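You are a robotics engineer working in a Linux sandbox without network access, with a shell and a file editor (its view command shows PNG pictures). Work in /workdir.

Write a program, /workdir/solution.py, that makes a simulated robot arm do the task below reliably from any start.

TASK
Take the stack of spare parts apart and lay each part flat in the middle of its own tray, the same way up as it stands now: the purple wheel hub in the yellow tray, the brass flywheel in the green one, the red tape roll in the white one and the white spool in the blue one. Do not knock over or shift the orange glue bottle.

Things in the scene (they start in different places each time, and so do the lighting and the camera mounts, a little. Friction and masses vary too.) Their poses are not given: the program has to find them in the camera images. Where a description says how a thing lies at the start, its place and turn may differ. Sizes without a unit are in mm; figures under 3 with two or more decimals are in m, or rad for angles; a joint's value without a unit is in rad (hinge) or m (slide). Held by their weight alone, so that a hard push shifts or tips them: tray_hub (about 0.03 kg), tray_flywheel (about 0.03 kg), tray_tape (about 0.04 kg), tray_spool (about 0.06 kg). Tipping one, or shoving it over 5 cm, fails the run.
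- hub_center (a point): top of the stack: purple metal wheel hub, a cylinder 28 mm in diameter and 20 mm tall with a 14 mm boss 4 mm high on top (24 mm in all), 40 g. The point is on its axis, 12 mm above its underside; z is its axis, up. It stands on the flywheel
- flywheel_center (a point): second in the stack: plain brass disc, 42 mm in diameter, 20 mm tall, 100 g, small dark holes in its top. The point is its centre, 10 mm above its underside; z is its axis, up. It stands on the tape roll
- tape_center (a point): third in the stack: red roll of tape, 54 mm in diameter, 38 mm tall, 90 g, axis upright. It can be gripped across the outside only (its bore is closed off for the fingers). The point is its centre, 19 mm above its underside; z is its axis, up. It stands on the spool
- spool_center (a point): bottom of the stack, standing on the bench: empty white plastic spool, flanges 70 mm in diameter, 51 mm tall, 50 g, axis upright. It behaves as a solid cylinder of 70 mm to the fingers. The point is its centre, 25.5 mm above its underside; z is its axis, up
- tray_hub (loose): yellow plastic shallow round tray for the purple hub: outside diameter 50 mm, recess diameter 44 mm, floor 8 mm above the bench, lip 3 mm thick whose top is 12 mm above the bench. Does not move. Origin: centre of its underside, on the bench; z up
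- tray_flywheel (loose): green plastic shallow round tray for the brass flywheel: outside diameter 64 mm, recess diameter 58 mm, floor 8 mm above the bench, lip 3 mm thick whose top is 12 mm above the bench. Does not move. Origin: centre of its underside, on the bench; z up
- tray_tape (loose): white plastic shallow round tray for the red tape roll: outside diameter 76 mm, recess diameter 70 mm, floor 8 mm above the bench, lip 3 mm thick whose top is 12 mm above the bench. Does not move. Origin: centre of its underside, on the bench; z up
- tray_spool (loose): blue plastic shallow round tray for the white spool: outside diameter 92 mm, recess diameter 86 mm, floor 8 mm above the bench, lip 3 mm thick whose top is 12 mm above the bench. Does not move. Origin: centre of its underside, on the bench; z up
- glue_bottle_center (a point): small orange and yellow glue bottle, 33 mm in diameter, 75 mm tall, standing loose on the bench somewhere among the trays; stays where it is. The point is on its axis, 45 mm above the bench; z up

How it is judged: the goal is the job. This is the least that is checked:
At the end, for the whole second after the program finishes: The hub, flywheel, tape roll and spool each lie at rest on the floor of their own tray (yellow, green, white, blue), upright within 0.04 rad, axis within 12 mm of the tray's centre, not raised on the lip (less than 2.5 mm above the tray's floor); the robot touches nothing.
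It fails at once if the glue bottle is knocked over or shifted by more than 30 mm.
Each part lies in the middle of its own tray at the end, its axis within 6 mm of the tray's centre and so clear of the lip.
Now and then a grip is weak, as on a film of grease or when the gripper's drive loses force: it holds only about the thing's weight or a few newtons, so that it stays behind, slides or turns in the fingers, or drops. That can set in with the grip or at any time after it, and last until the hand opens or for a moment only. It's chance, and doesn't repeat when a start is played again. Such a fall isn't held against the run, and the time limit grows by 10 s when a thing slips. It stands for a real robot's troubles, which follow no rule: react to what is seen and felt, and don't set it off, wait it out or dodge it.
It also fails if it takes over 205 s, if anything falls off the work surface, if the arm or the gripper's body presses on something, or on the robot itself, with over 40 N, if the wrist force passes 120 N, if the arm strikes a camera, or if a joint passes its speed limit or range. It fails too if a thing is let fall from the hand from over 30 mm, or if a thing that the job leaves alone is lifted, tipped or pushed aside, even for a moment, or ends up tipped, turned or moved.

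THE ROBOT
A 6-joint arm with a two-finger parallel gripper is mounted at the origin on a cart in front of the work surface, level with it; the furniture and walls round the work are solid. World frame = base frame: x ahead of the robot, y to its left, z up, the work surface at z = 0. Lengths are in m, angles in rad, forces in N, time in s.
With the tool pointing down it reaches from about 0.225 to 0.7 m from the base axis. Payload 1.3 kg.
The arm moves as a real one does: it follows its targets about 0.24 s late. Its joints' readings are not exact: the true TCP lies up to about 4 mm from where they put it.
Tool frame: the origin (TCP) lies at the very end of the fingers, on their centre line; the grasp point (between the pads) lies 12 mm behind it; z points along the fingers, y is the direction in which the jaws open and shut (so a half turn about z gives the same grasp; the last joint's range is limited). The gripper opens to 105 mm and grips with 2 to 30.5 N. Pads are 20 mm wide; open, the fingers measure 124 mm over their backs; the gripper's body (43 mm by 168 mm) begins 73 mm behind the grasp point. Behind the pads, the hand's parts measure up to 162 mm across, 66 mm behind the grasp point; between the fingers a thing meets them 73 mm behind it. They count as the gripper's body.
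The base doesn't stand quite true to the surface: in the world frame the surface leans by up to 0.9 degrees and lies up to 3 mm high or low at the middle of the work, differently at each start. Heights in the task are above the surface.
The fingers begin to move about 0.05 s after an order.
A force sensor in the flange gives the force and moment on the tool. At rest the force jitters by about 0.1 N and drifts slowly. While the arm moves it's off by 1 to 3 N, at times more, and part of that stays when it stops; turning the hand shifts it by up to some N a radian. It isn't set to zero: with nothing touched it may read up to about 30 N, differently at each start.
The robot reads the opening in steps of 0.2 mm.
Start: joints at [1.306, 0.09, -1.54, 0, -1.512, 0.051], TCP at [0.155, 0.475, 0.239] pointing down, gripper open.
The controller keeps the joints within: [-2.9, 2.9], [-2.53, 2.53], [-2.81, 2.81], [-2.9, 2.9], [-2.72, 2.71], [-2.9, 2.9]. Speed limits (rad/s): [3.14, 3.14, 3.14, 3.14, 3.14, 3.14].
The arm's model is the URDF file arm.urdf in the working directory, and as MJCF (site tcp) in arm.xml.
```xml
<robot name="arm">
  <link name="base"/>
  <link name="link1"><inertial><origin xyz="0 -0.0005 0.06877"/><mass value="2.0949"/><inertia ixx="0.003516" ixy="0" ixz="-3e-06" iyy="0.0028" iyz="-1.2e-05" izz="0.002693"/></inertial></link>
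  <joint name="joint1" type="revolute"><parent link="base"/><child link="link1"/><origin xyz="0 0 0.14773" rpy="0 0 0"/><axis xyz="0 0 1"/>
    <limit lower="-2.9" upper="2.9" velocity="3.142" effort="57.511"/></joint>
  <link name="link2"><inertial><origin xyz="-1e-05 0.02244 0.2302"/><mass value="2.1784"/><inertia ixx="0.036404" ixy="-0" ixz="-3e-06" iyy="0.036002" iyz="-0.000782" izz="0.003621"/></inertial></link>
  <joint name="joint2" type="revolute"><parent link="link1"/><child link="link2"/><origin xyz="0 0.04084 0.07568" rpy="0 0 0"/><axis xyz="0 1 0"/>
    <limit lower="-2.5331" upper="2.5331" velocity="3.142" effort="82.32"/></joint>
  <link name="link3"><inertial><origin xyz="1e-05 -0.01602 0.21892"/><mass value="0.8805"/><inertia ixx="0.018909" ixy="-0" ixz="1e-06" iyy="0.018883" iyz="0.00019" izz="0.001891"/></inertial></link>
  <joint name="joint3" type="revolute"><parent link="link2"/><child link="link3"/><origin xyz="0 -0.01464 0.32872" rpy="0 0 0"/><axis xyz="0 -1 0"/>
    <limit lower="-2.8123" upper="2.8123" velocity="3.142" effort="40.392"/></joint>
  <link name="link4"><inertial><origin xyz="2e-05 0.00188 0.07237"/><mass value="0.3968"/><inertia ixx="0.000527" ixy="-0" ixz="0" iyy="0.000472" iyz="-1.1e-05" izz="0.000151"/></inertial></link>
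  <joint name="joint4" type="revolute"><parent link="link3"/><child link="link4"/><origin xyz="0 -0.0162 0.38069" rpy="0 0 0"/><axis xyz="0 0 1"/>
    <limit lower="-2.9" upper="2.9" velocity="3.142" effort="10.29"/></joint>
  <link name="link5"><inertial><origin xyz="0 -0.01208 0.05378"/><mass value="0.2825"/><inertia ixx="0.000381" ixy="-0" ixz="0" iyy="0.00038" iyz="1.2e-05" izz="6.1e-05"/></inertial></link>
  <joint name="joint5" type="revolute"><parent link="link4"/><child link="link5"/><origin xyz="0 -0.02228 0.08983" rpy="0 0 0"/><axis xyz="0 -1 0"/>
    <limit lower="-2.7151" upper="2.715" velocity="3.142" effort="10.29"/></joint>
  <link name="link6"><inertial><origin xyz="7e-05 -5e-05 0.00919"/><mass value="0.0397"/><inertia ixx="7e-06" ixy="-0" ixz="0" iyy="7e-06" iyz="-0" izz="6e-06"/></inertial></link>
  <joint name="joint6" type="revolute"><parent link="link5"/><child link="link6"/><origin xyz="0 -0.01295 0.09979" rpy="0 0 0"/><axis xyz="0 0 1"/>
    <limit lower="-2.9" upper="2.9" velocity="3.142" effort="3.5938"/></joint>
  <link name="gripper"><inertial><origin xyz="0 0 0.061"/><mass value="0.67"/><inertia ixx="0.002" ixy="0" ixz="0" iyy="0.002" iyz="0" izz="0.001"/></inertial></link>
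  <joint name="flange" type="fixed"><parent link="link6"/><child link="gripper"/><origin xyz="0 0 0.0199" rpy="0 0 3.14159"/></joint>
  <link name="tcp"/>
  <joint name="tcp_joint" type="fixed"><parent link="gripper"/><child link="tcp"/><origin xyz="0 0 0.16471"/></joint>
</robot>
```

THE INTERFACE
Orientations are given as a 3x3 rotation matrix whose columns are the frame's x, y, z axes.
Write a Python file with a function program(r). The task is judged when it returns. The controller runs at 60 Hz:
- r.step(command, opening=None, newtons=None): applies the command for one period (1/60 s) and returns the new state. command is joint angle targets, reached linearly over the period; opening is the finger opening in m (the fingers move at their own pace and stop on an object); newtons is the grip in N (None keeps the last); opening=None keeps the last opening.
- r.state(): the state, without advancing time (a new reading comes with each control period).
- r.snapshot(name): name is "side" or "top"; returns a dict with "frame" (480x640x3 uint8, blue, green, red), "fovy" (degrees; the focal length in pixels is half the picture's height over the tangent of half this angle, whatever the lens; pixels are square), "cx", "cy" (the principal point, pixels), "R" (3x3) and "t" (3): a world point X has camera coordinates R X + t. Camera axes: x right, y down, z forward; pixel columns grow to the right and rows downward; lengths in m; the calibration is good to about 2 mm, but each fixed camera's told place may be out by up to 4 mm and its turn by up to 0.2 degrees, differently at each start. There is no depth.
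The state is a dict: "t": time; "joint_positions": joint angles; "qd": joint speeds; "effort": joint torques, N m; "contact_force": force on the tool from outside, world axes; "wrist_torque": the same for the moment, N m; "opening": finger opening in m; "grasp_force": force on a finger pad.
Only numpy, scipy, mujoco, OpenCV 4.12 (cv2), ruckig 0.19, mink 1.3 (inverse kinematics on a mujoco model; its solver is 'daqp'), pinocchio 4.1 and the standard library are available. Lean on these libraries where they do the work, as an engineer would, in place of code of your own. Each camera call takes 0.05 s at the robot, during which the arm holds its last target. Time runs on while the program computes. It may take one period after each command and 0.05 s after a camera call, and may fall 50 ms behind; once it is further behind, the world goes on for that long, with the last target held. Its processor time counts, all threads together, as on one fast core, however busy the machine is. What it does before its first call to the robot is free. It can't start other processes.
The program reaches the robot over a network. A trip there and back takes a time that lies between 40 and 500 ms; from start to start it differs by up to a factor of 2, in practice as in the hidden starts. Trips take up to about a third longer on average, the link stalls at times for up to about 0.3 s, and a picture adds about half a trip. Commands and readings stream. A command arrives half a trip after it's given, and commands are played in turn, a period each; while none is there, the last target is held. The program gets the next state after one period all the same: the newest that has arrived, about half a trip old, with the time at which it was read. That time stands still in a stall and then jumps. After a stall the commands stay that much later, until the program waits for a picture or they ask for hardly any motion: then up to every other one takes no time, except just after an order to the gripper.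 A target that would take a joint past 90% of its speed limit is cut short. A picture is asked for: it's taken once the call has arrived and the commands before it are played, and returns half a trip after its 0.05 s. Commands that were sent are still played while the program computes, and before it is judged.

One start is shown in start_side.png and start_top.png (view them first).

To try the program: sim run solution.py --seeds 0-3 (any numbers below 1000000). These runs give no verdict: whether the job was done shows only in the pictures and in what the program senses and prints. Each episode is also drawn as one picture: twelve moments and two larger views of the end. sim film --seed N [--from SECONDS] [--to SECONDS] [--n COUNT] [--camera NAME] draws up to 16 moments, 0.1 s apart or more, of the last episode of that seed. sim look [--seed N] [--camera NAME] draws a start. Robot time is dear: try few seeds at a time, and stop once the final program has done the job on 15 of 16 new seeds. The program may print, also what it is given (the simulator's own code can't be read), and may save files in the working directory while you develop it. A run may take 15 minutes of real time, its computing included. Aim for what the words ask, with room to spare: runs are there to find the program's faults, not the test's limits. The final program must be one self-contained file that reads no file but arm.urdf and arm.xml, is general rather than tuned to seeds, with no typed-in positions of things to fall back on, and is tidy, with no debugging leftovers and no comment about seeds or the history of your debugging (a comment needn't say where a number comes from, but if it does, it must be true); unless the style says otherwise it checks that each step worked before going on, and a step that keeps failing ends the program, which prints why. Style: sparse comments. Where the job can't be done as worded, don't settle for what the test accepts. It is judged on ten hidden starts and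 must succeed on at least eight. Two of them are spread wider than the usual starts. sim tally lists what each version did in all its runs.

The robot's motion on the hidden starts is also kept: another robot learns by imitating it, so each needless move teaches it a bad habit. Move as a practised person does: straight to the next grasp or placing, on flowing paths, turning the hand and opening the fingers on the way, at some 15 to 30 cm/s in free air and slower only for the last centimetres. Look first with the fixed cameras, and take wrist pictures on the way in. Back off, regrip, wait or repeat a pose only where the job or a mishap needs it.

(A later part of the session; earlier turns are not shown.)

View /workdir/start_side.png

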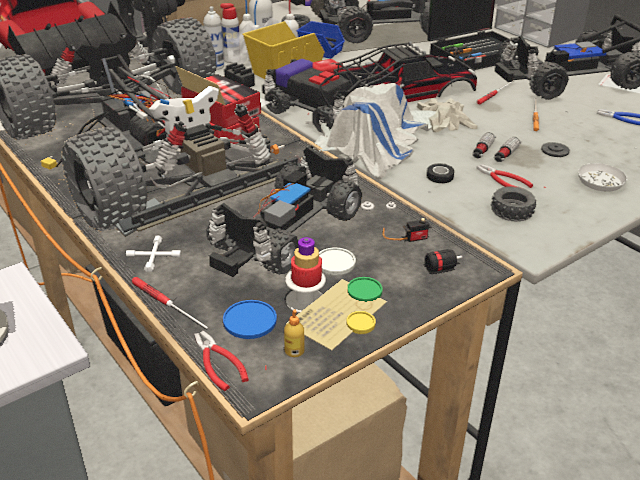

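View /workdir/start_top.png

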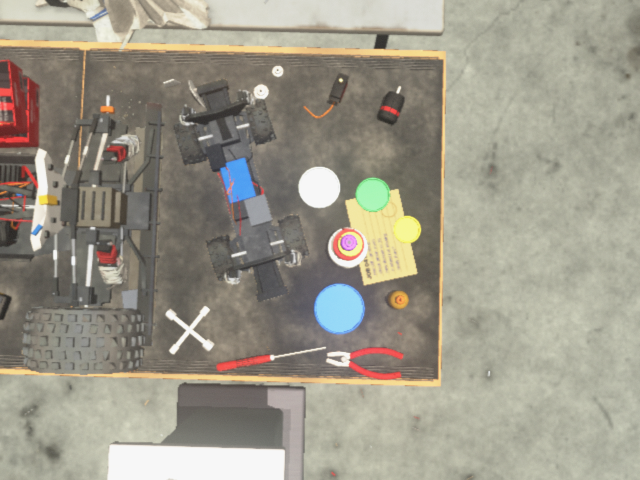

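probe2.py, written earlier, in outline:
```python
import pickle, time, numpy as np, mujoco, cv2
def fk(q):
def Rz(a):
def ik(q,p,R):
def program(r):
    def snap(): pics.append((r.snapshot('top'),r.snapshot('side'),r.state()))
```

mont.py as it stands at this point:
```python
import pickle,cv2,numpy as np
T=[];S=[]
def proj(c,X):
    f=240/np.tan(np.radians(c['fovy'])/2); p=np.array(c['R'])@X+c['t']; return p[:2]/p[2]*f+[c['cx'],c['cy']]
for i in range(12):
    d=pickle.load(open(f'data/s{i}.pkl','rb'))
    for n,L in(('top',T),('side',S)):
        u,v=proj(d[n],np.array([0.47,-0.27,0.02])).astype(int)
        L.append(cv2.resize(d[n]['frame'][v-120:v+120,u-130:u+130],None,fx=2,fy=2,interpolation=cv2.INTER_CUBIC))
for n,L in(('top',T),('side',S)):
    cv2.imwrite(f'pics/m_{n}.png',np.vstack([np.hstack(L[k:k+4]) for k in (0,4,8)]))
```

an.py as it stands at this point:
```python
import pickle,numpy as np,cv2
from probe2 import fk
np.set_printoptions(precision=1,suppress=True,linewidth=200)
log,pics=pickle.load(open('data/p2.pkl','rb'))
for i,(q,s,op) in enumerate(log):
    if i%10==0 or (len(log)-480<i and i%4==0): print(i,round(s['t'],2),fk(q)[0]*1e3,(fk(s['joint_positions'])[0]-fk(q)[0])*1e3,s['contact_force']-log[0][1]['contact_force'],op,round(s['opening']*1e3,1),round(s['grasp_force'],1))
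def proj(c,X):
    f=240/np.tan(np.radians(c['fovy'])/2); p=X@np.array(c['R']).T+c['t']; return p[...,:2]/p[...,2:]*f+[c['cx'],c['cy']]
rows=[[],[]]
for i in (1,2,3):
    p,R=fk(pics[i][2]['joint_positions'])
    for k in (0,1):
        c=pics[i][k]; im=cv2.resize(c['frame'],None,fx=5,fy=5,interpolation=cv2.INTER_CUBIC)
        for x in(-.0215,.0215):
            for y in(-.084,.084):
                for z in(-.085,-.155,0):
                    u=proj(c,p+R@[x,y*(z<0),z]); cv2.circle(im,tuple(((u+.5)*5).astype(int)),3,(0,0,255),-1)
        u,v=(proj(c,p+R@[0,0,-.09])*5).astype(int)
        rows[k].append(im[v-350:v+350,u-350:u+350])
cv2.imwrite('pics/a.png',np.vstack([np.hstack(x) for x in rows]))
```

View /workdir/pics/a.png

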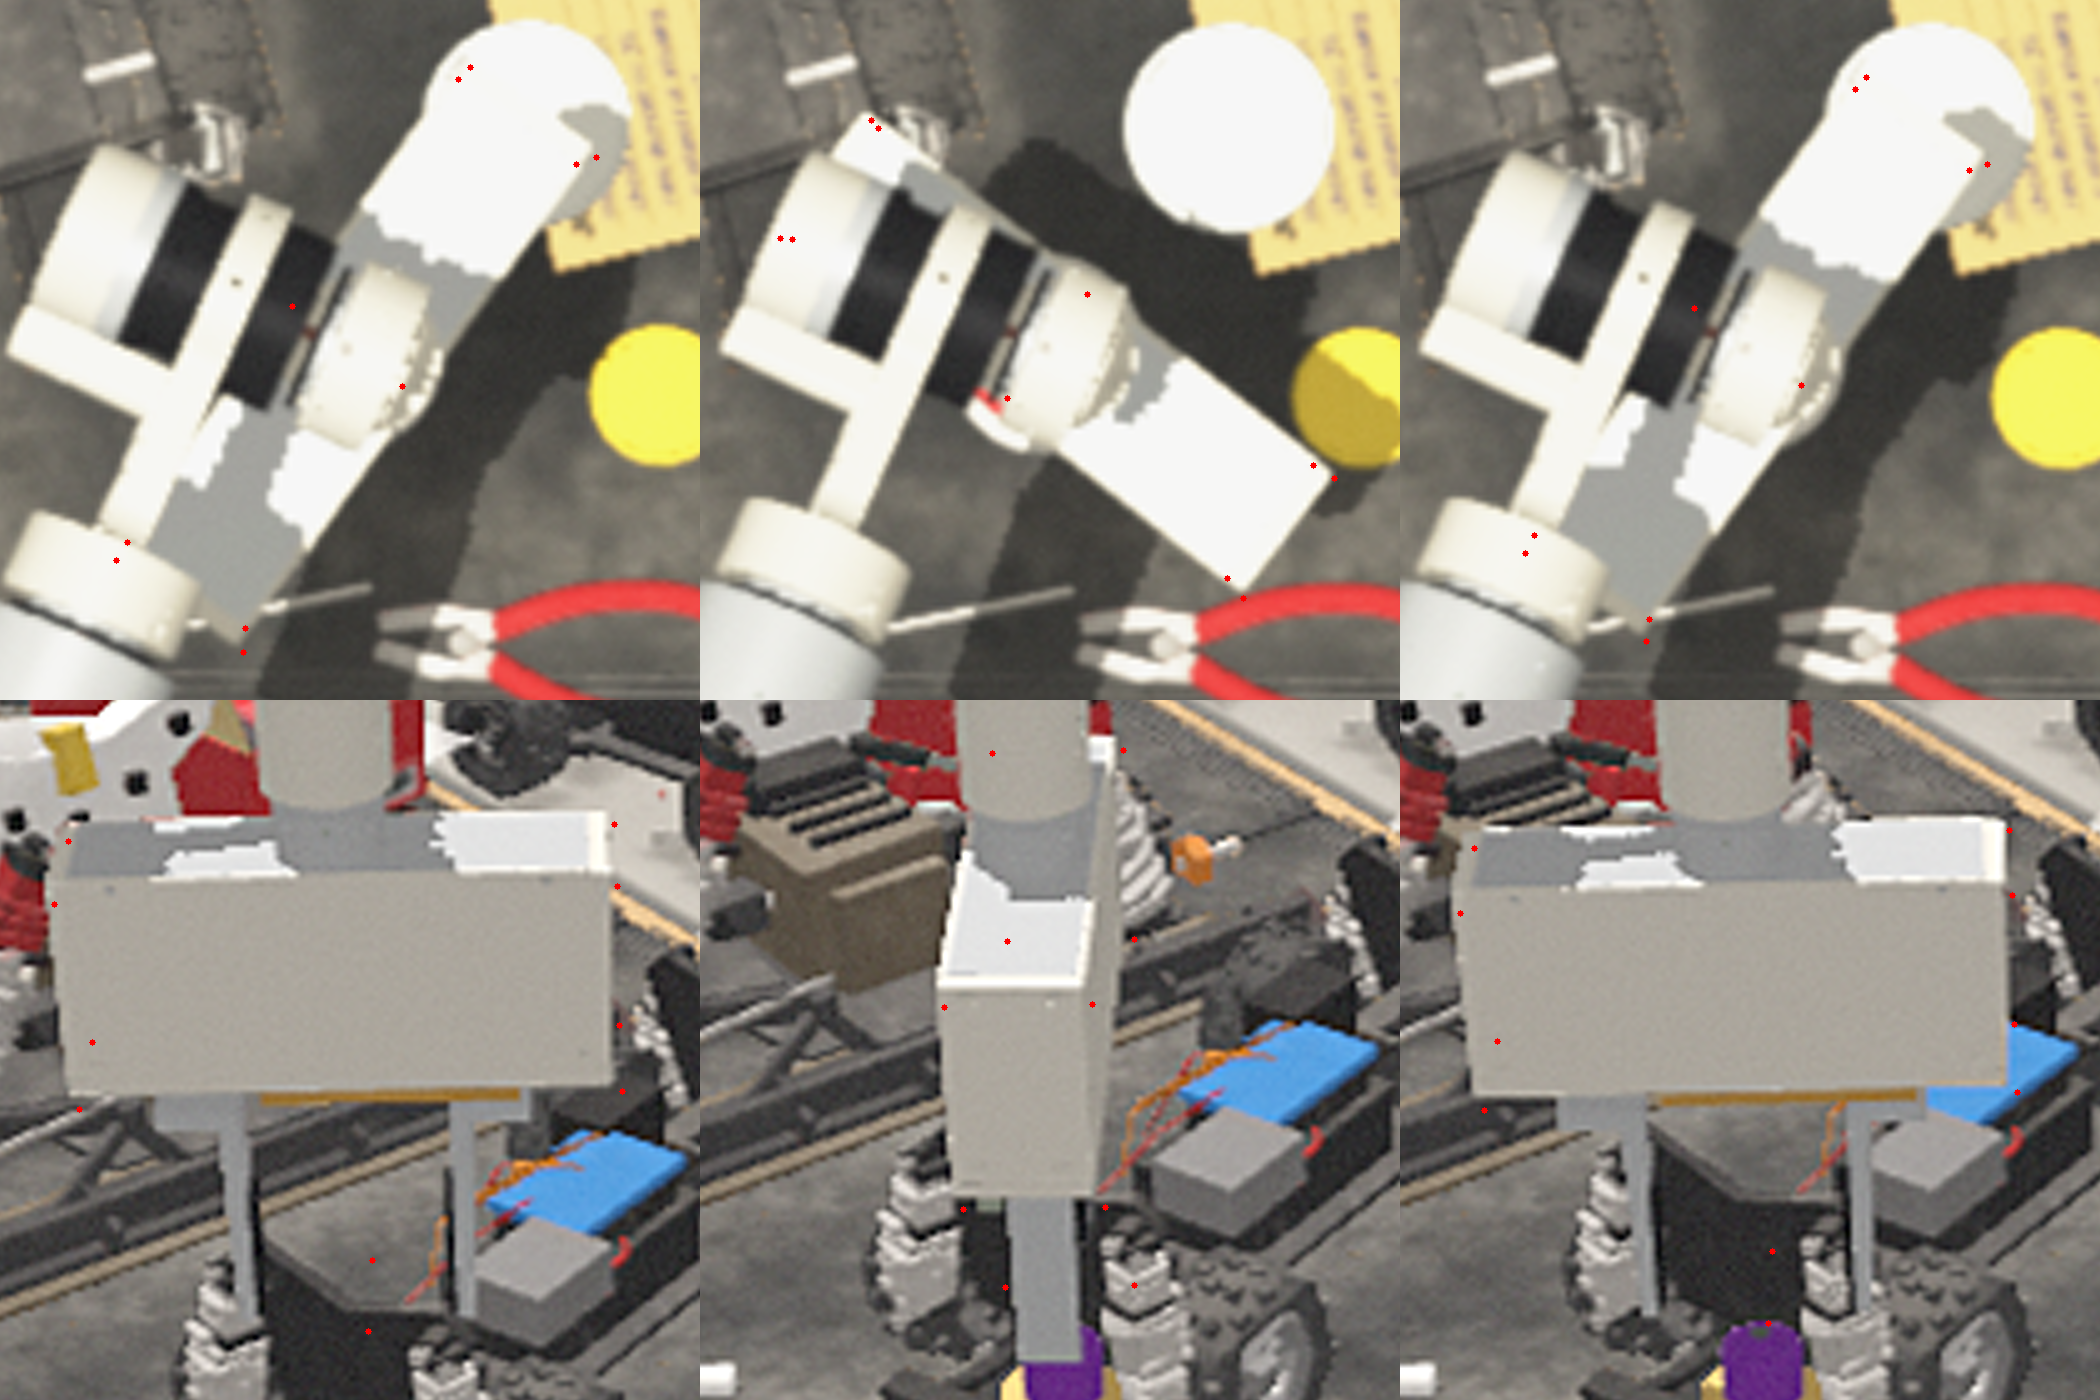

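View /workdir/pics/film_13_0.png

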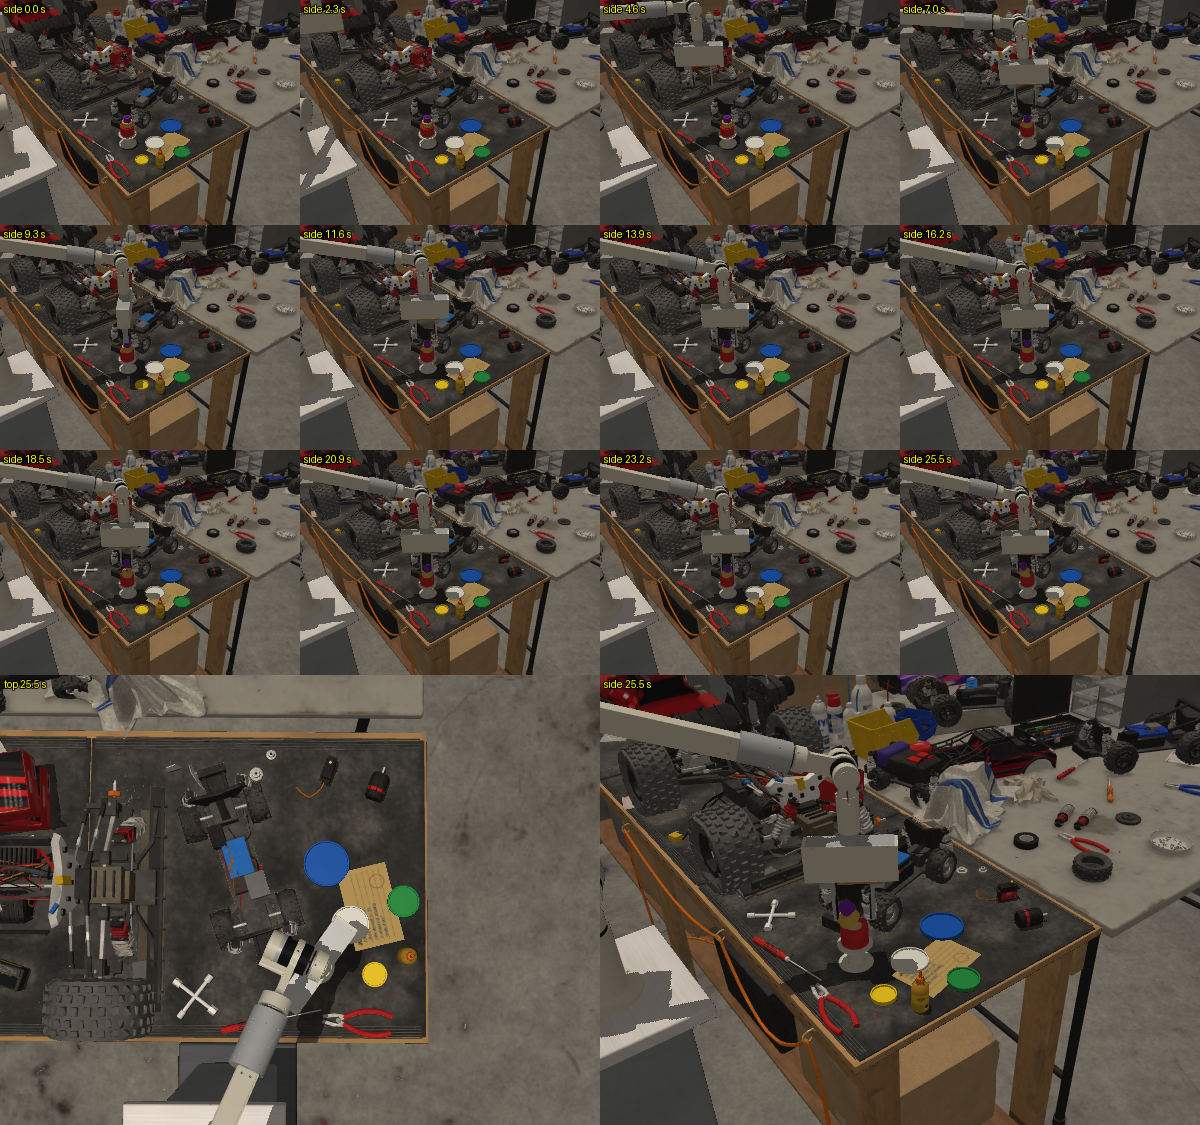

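```bash
cd /workdir; cat > probe3.py <<'E'
import pickle, numpy as np
from probe2 import *
E
sed -n '1,/^def program/p' probe2.py > probe3.py; cat >> probe3.py <<'E'
    s=r.state(); q=s['joint_positions'].copy(); p,R=fk(q); a=np.arctan2(R[1,1],R[0,1]); pics=[]
    def snap(): pics.append((r.snapshot('top'),r.snapshot('side'),r.state()))
    def go(p1,a1,T,op=None,hold=0,guard=False):
        nonlocal p,a,q,s
        n=int(T*60); f0=s['contact_force'][2]; p1=np.array(p1)
        for i in range(n+hold):
            t=min(1,(i+1)/n); t=t if guard else t**3*(10-15*t+6*t*t)
            q=ik(q,p+(p1-p)*t,Rz(a+(a1-a)*t)); s=r.step(q,op)
            if guard and s['contact_force'][2]-f0>4:
                p=fk(s['joint_positions'])[0]; print('contact',p); return
        if guard: print('free',p1)
        p,a=p1,a1
    go([.33,.1,.31],-.5,1.5,0.)
    for xy,z,yaw in(((.435,-.125),.015,-.6),((.545,-.165),.03,-1.2),((.50,-.10),.05,-0.1)):
        go([*xy,.14],yaw,1.5,hold=50); snap(); go([*xy,z],yaw,(.14-z)/.03,guard=True,hold=20); go([*xy,.14],yaw,.8)
    pickle.dump(pics,open('data/p3.pkl','wb'))
E
sim run probe3.py --seeds 1
cat > col.py <<'E'
import pickle,cv2,numpy as np
# hue/sat scatter of bright, coloured pixels
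for n,box in(('top',(150,350,240,440)),('side',(210,380,180,430))):
    H=np.zeros((256,180))
    for i in range(12):
        f=pickle.load(open(f'data/s{i}.pkl','rb'))[n]['frame'][box[0]:box[1],box[2]:box[3]]
        h=cv2.cvtColor(cv2.GaussianBlur(f,(3,3),0),cv2.COLOR_BGR2HSV).reshape(-1,3); h=h[h[:,2]>80]
        np.add.at(H,(h[:,1],h[:,0]),1)
    im=cv2.applyColorMap((np.log1p(H)/np.log(1000)*255).clip(0,255).astype('uint8'),cv2.COLORMAP_JET)
    im=cv2.resize(im,None,fx=9,fy=2,interpolation=0)
    for k in range(0,180,5): cv2.putText(im,str(k),(k*9,505),0,.4,(255,255,255))
    for k in range(0,256,25): cv2.putText(im,str(k),(850,k*2),0,.4,(255,255,255))
    globals()[n]=im
cv2.imwrite('pics/a.png',np.vstack([top,side]))
E
python col.py
```

View /workdir/pics/a.png

```text
seed 1: ran (25.43 s)
  peaks (forces smoothed over 0.04 s; joint_speed as a share of its limit): {'wrist_N': 46.6, 'joint_speed': 0.38}
  printed:
    free [ 0.435 -0.125  0.015]
    contact [ 0.54511012 -0.16504717  0.08854378]
    free [ 0.5  -0.1   0.05]
seed 1 drawn, picture: /workdir/pics/film_14_1.png
1 run
```

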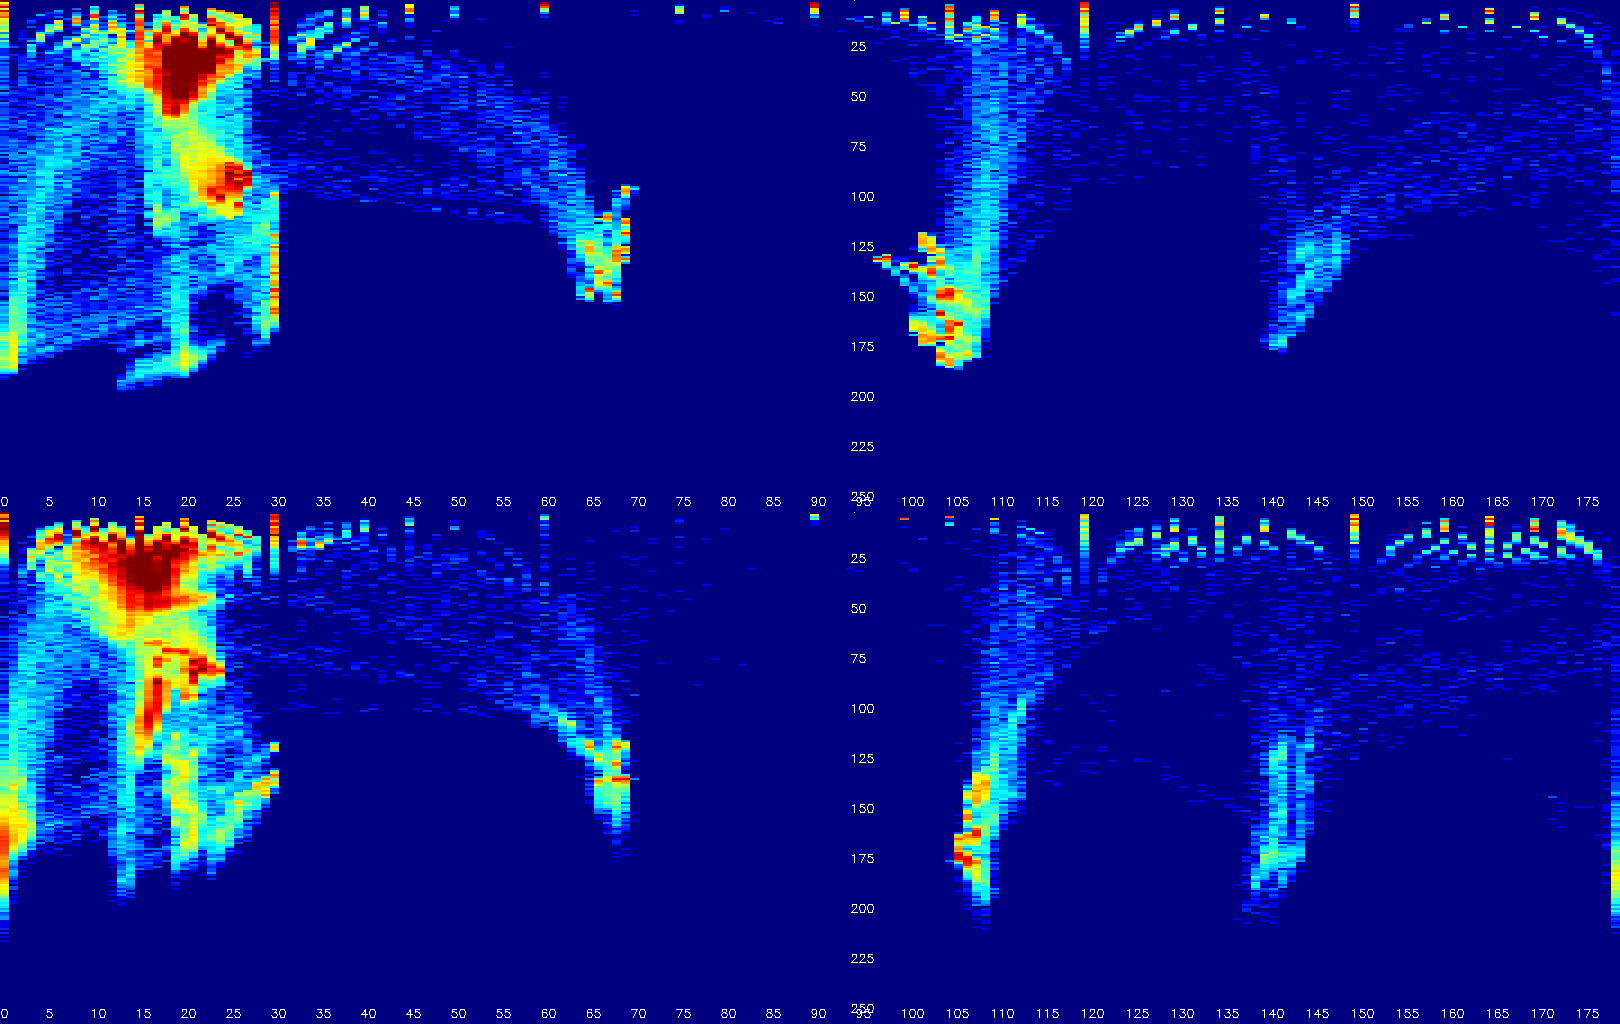

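```bash
cd /workdir; sim film --seed 1 --from 6 --to 25 --n 16 --camera side
```

```text
picture: /workdir/pics/part_0_1.png
```

View /workdir/pics/part_0_1.png

```bash
cd /workdir; cat > tri.py <<'E'
import pickle,cv2,numpy as np
d=pickle.load(open('data/s1.pkl','rb'))
a=cv2.resize(d['top']['frame'][70:330,160:340],None,fx=5,fy=5,interpolation=cv2.INTER_CUBIC)
b=cv2.resize(d['side']['frame'][70:330,180:400],None,fx=5,fy=5,interpolation=cv2.INTER_CUBIC)
def proj(c,X):
    f=240/np.tan(np.radians(c['fovy'])/2); p=X@np.array(c['R']).T+c['t']; return p[...,:2]/p[...,2:]*f+[c['cx'],c['cy']]
for im,n,o in((a,'top',(160,70)),(b,'side',(180,70))):
    for X in((.435,-.125,.015),(.545,-.165,.088),(.5,-.1,.05)):
        u=lambda z:tuple(((proj(d[n],np.array([*X[:2],z]))-o+.5)*5).astype(int))
        cv2.line(im,u(0),u(X[2]),(0,255,0),1); cv2.circle(im,u(X[2]),5,(0,0,255),-1)
cv2.imwrite('pics/a.png',cv2.convertScaleAbs(np.hstack([a,b]),alpha=1.5))
E
python tri.py
```

View /workdir/pics/a.png

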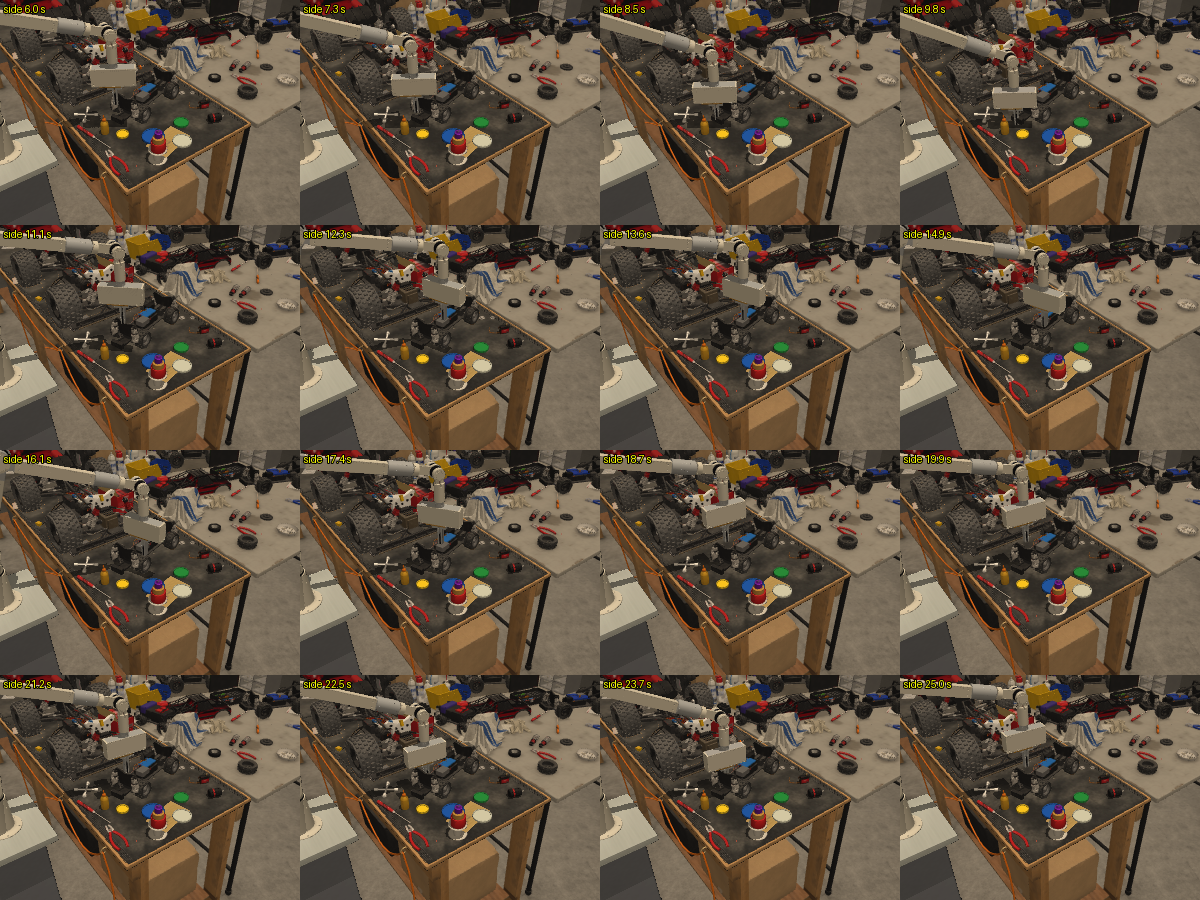

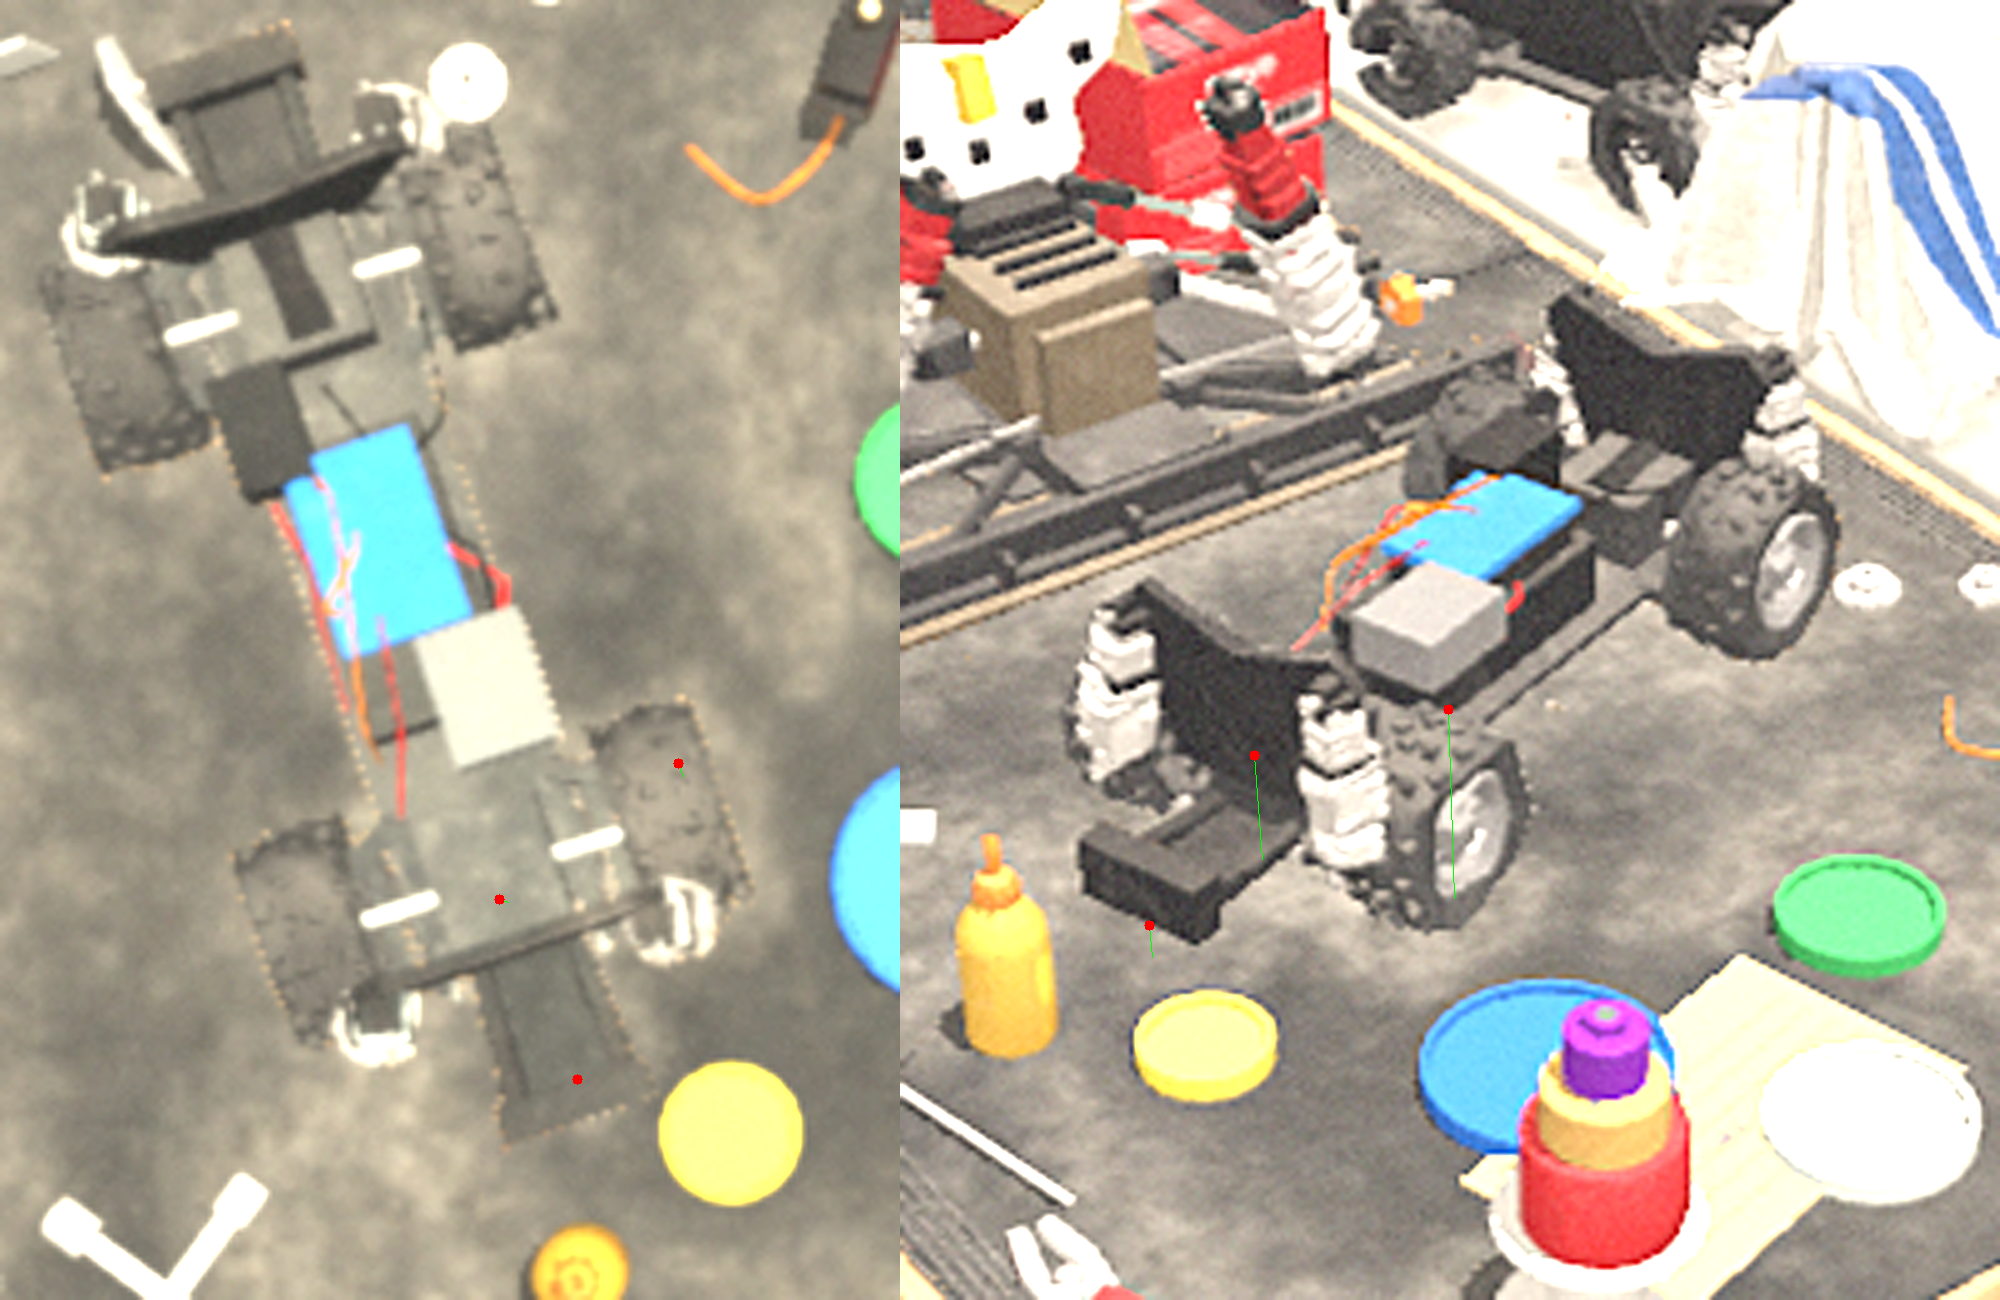

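```bash
cd /workdir; cat > rect.py <<'E'
import pickle,cv2,numpy as np
def proj(c,X):
    f=240/np.tan(np.radians(c['fovy'])/2); p=X@np.array(c['R']).T+c['t']; return p[...,:2]/p[...,2:]*f+[c['cx'],c['cy']]
out=[]
for i in range(12):
  d=pickle.load(open(f'data/s{i}.pkl','rb'))
  xs=np.arange(0.8,0.28,-0.002); ys=np.arange(0.05,-0.45,-0.002)
  X,Y=np.meshgrid(xs,ys,indexing='ij'); ims=[]
  for n in ('top','side'):
    uv=proj(d[n],np.stack([X,Y,0*X+0.0],-1)).astype(np.float32)
    g=cv2.remap(cv2.cvtColor(d[n]['frame'],cv2.COLOR_BGR2GRAY),uv[...,0],uv[...,1],cv2.INTER_LINEAR).astype(np.float32)
    ims.append(np.log(cv2.GaussianBlur(g,(0,0),1)+5))
  D=ims[0]-ims[1]; D-=np.median(D)
  k=np.ones((5,5),np.uint8)
  # least mismatch over small shifts
  best=np.min([np.abs(ims[0]-np.roll(ims[1],(a,b),(0,1))-np.median(ims[0]-ims[1])) for a in(-3,0,3) for b in (-3,0,3)],0)
  o=cv2.GaussianBlur(best,(0,0),3)
  out.append(cv2.resize(np.dstack([np.exp(ims[0])*.7,np.exp(ims[0])*.7,(o*1200).clip(0,255)]).astype('uint8'),None,fx=1.8,fy=1.8))
cv2.imwrite('pics/r.png',np.vstack([np.hstack(out[k:k+4]) for k in (0,4,8)]))
E
python rect.py
```

View /workdir/pics/r.png

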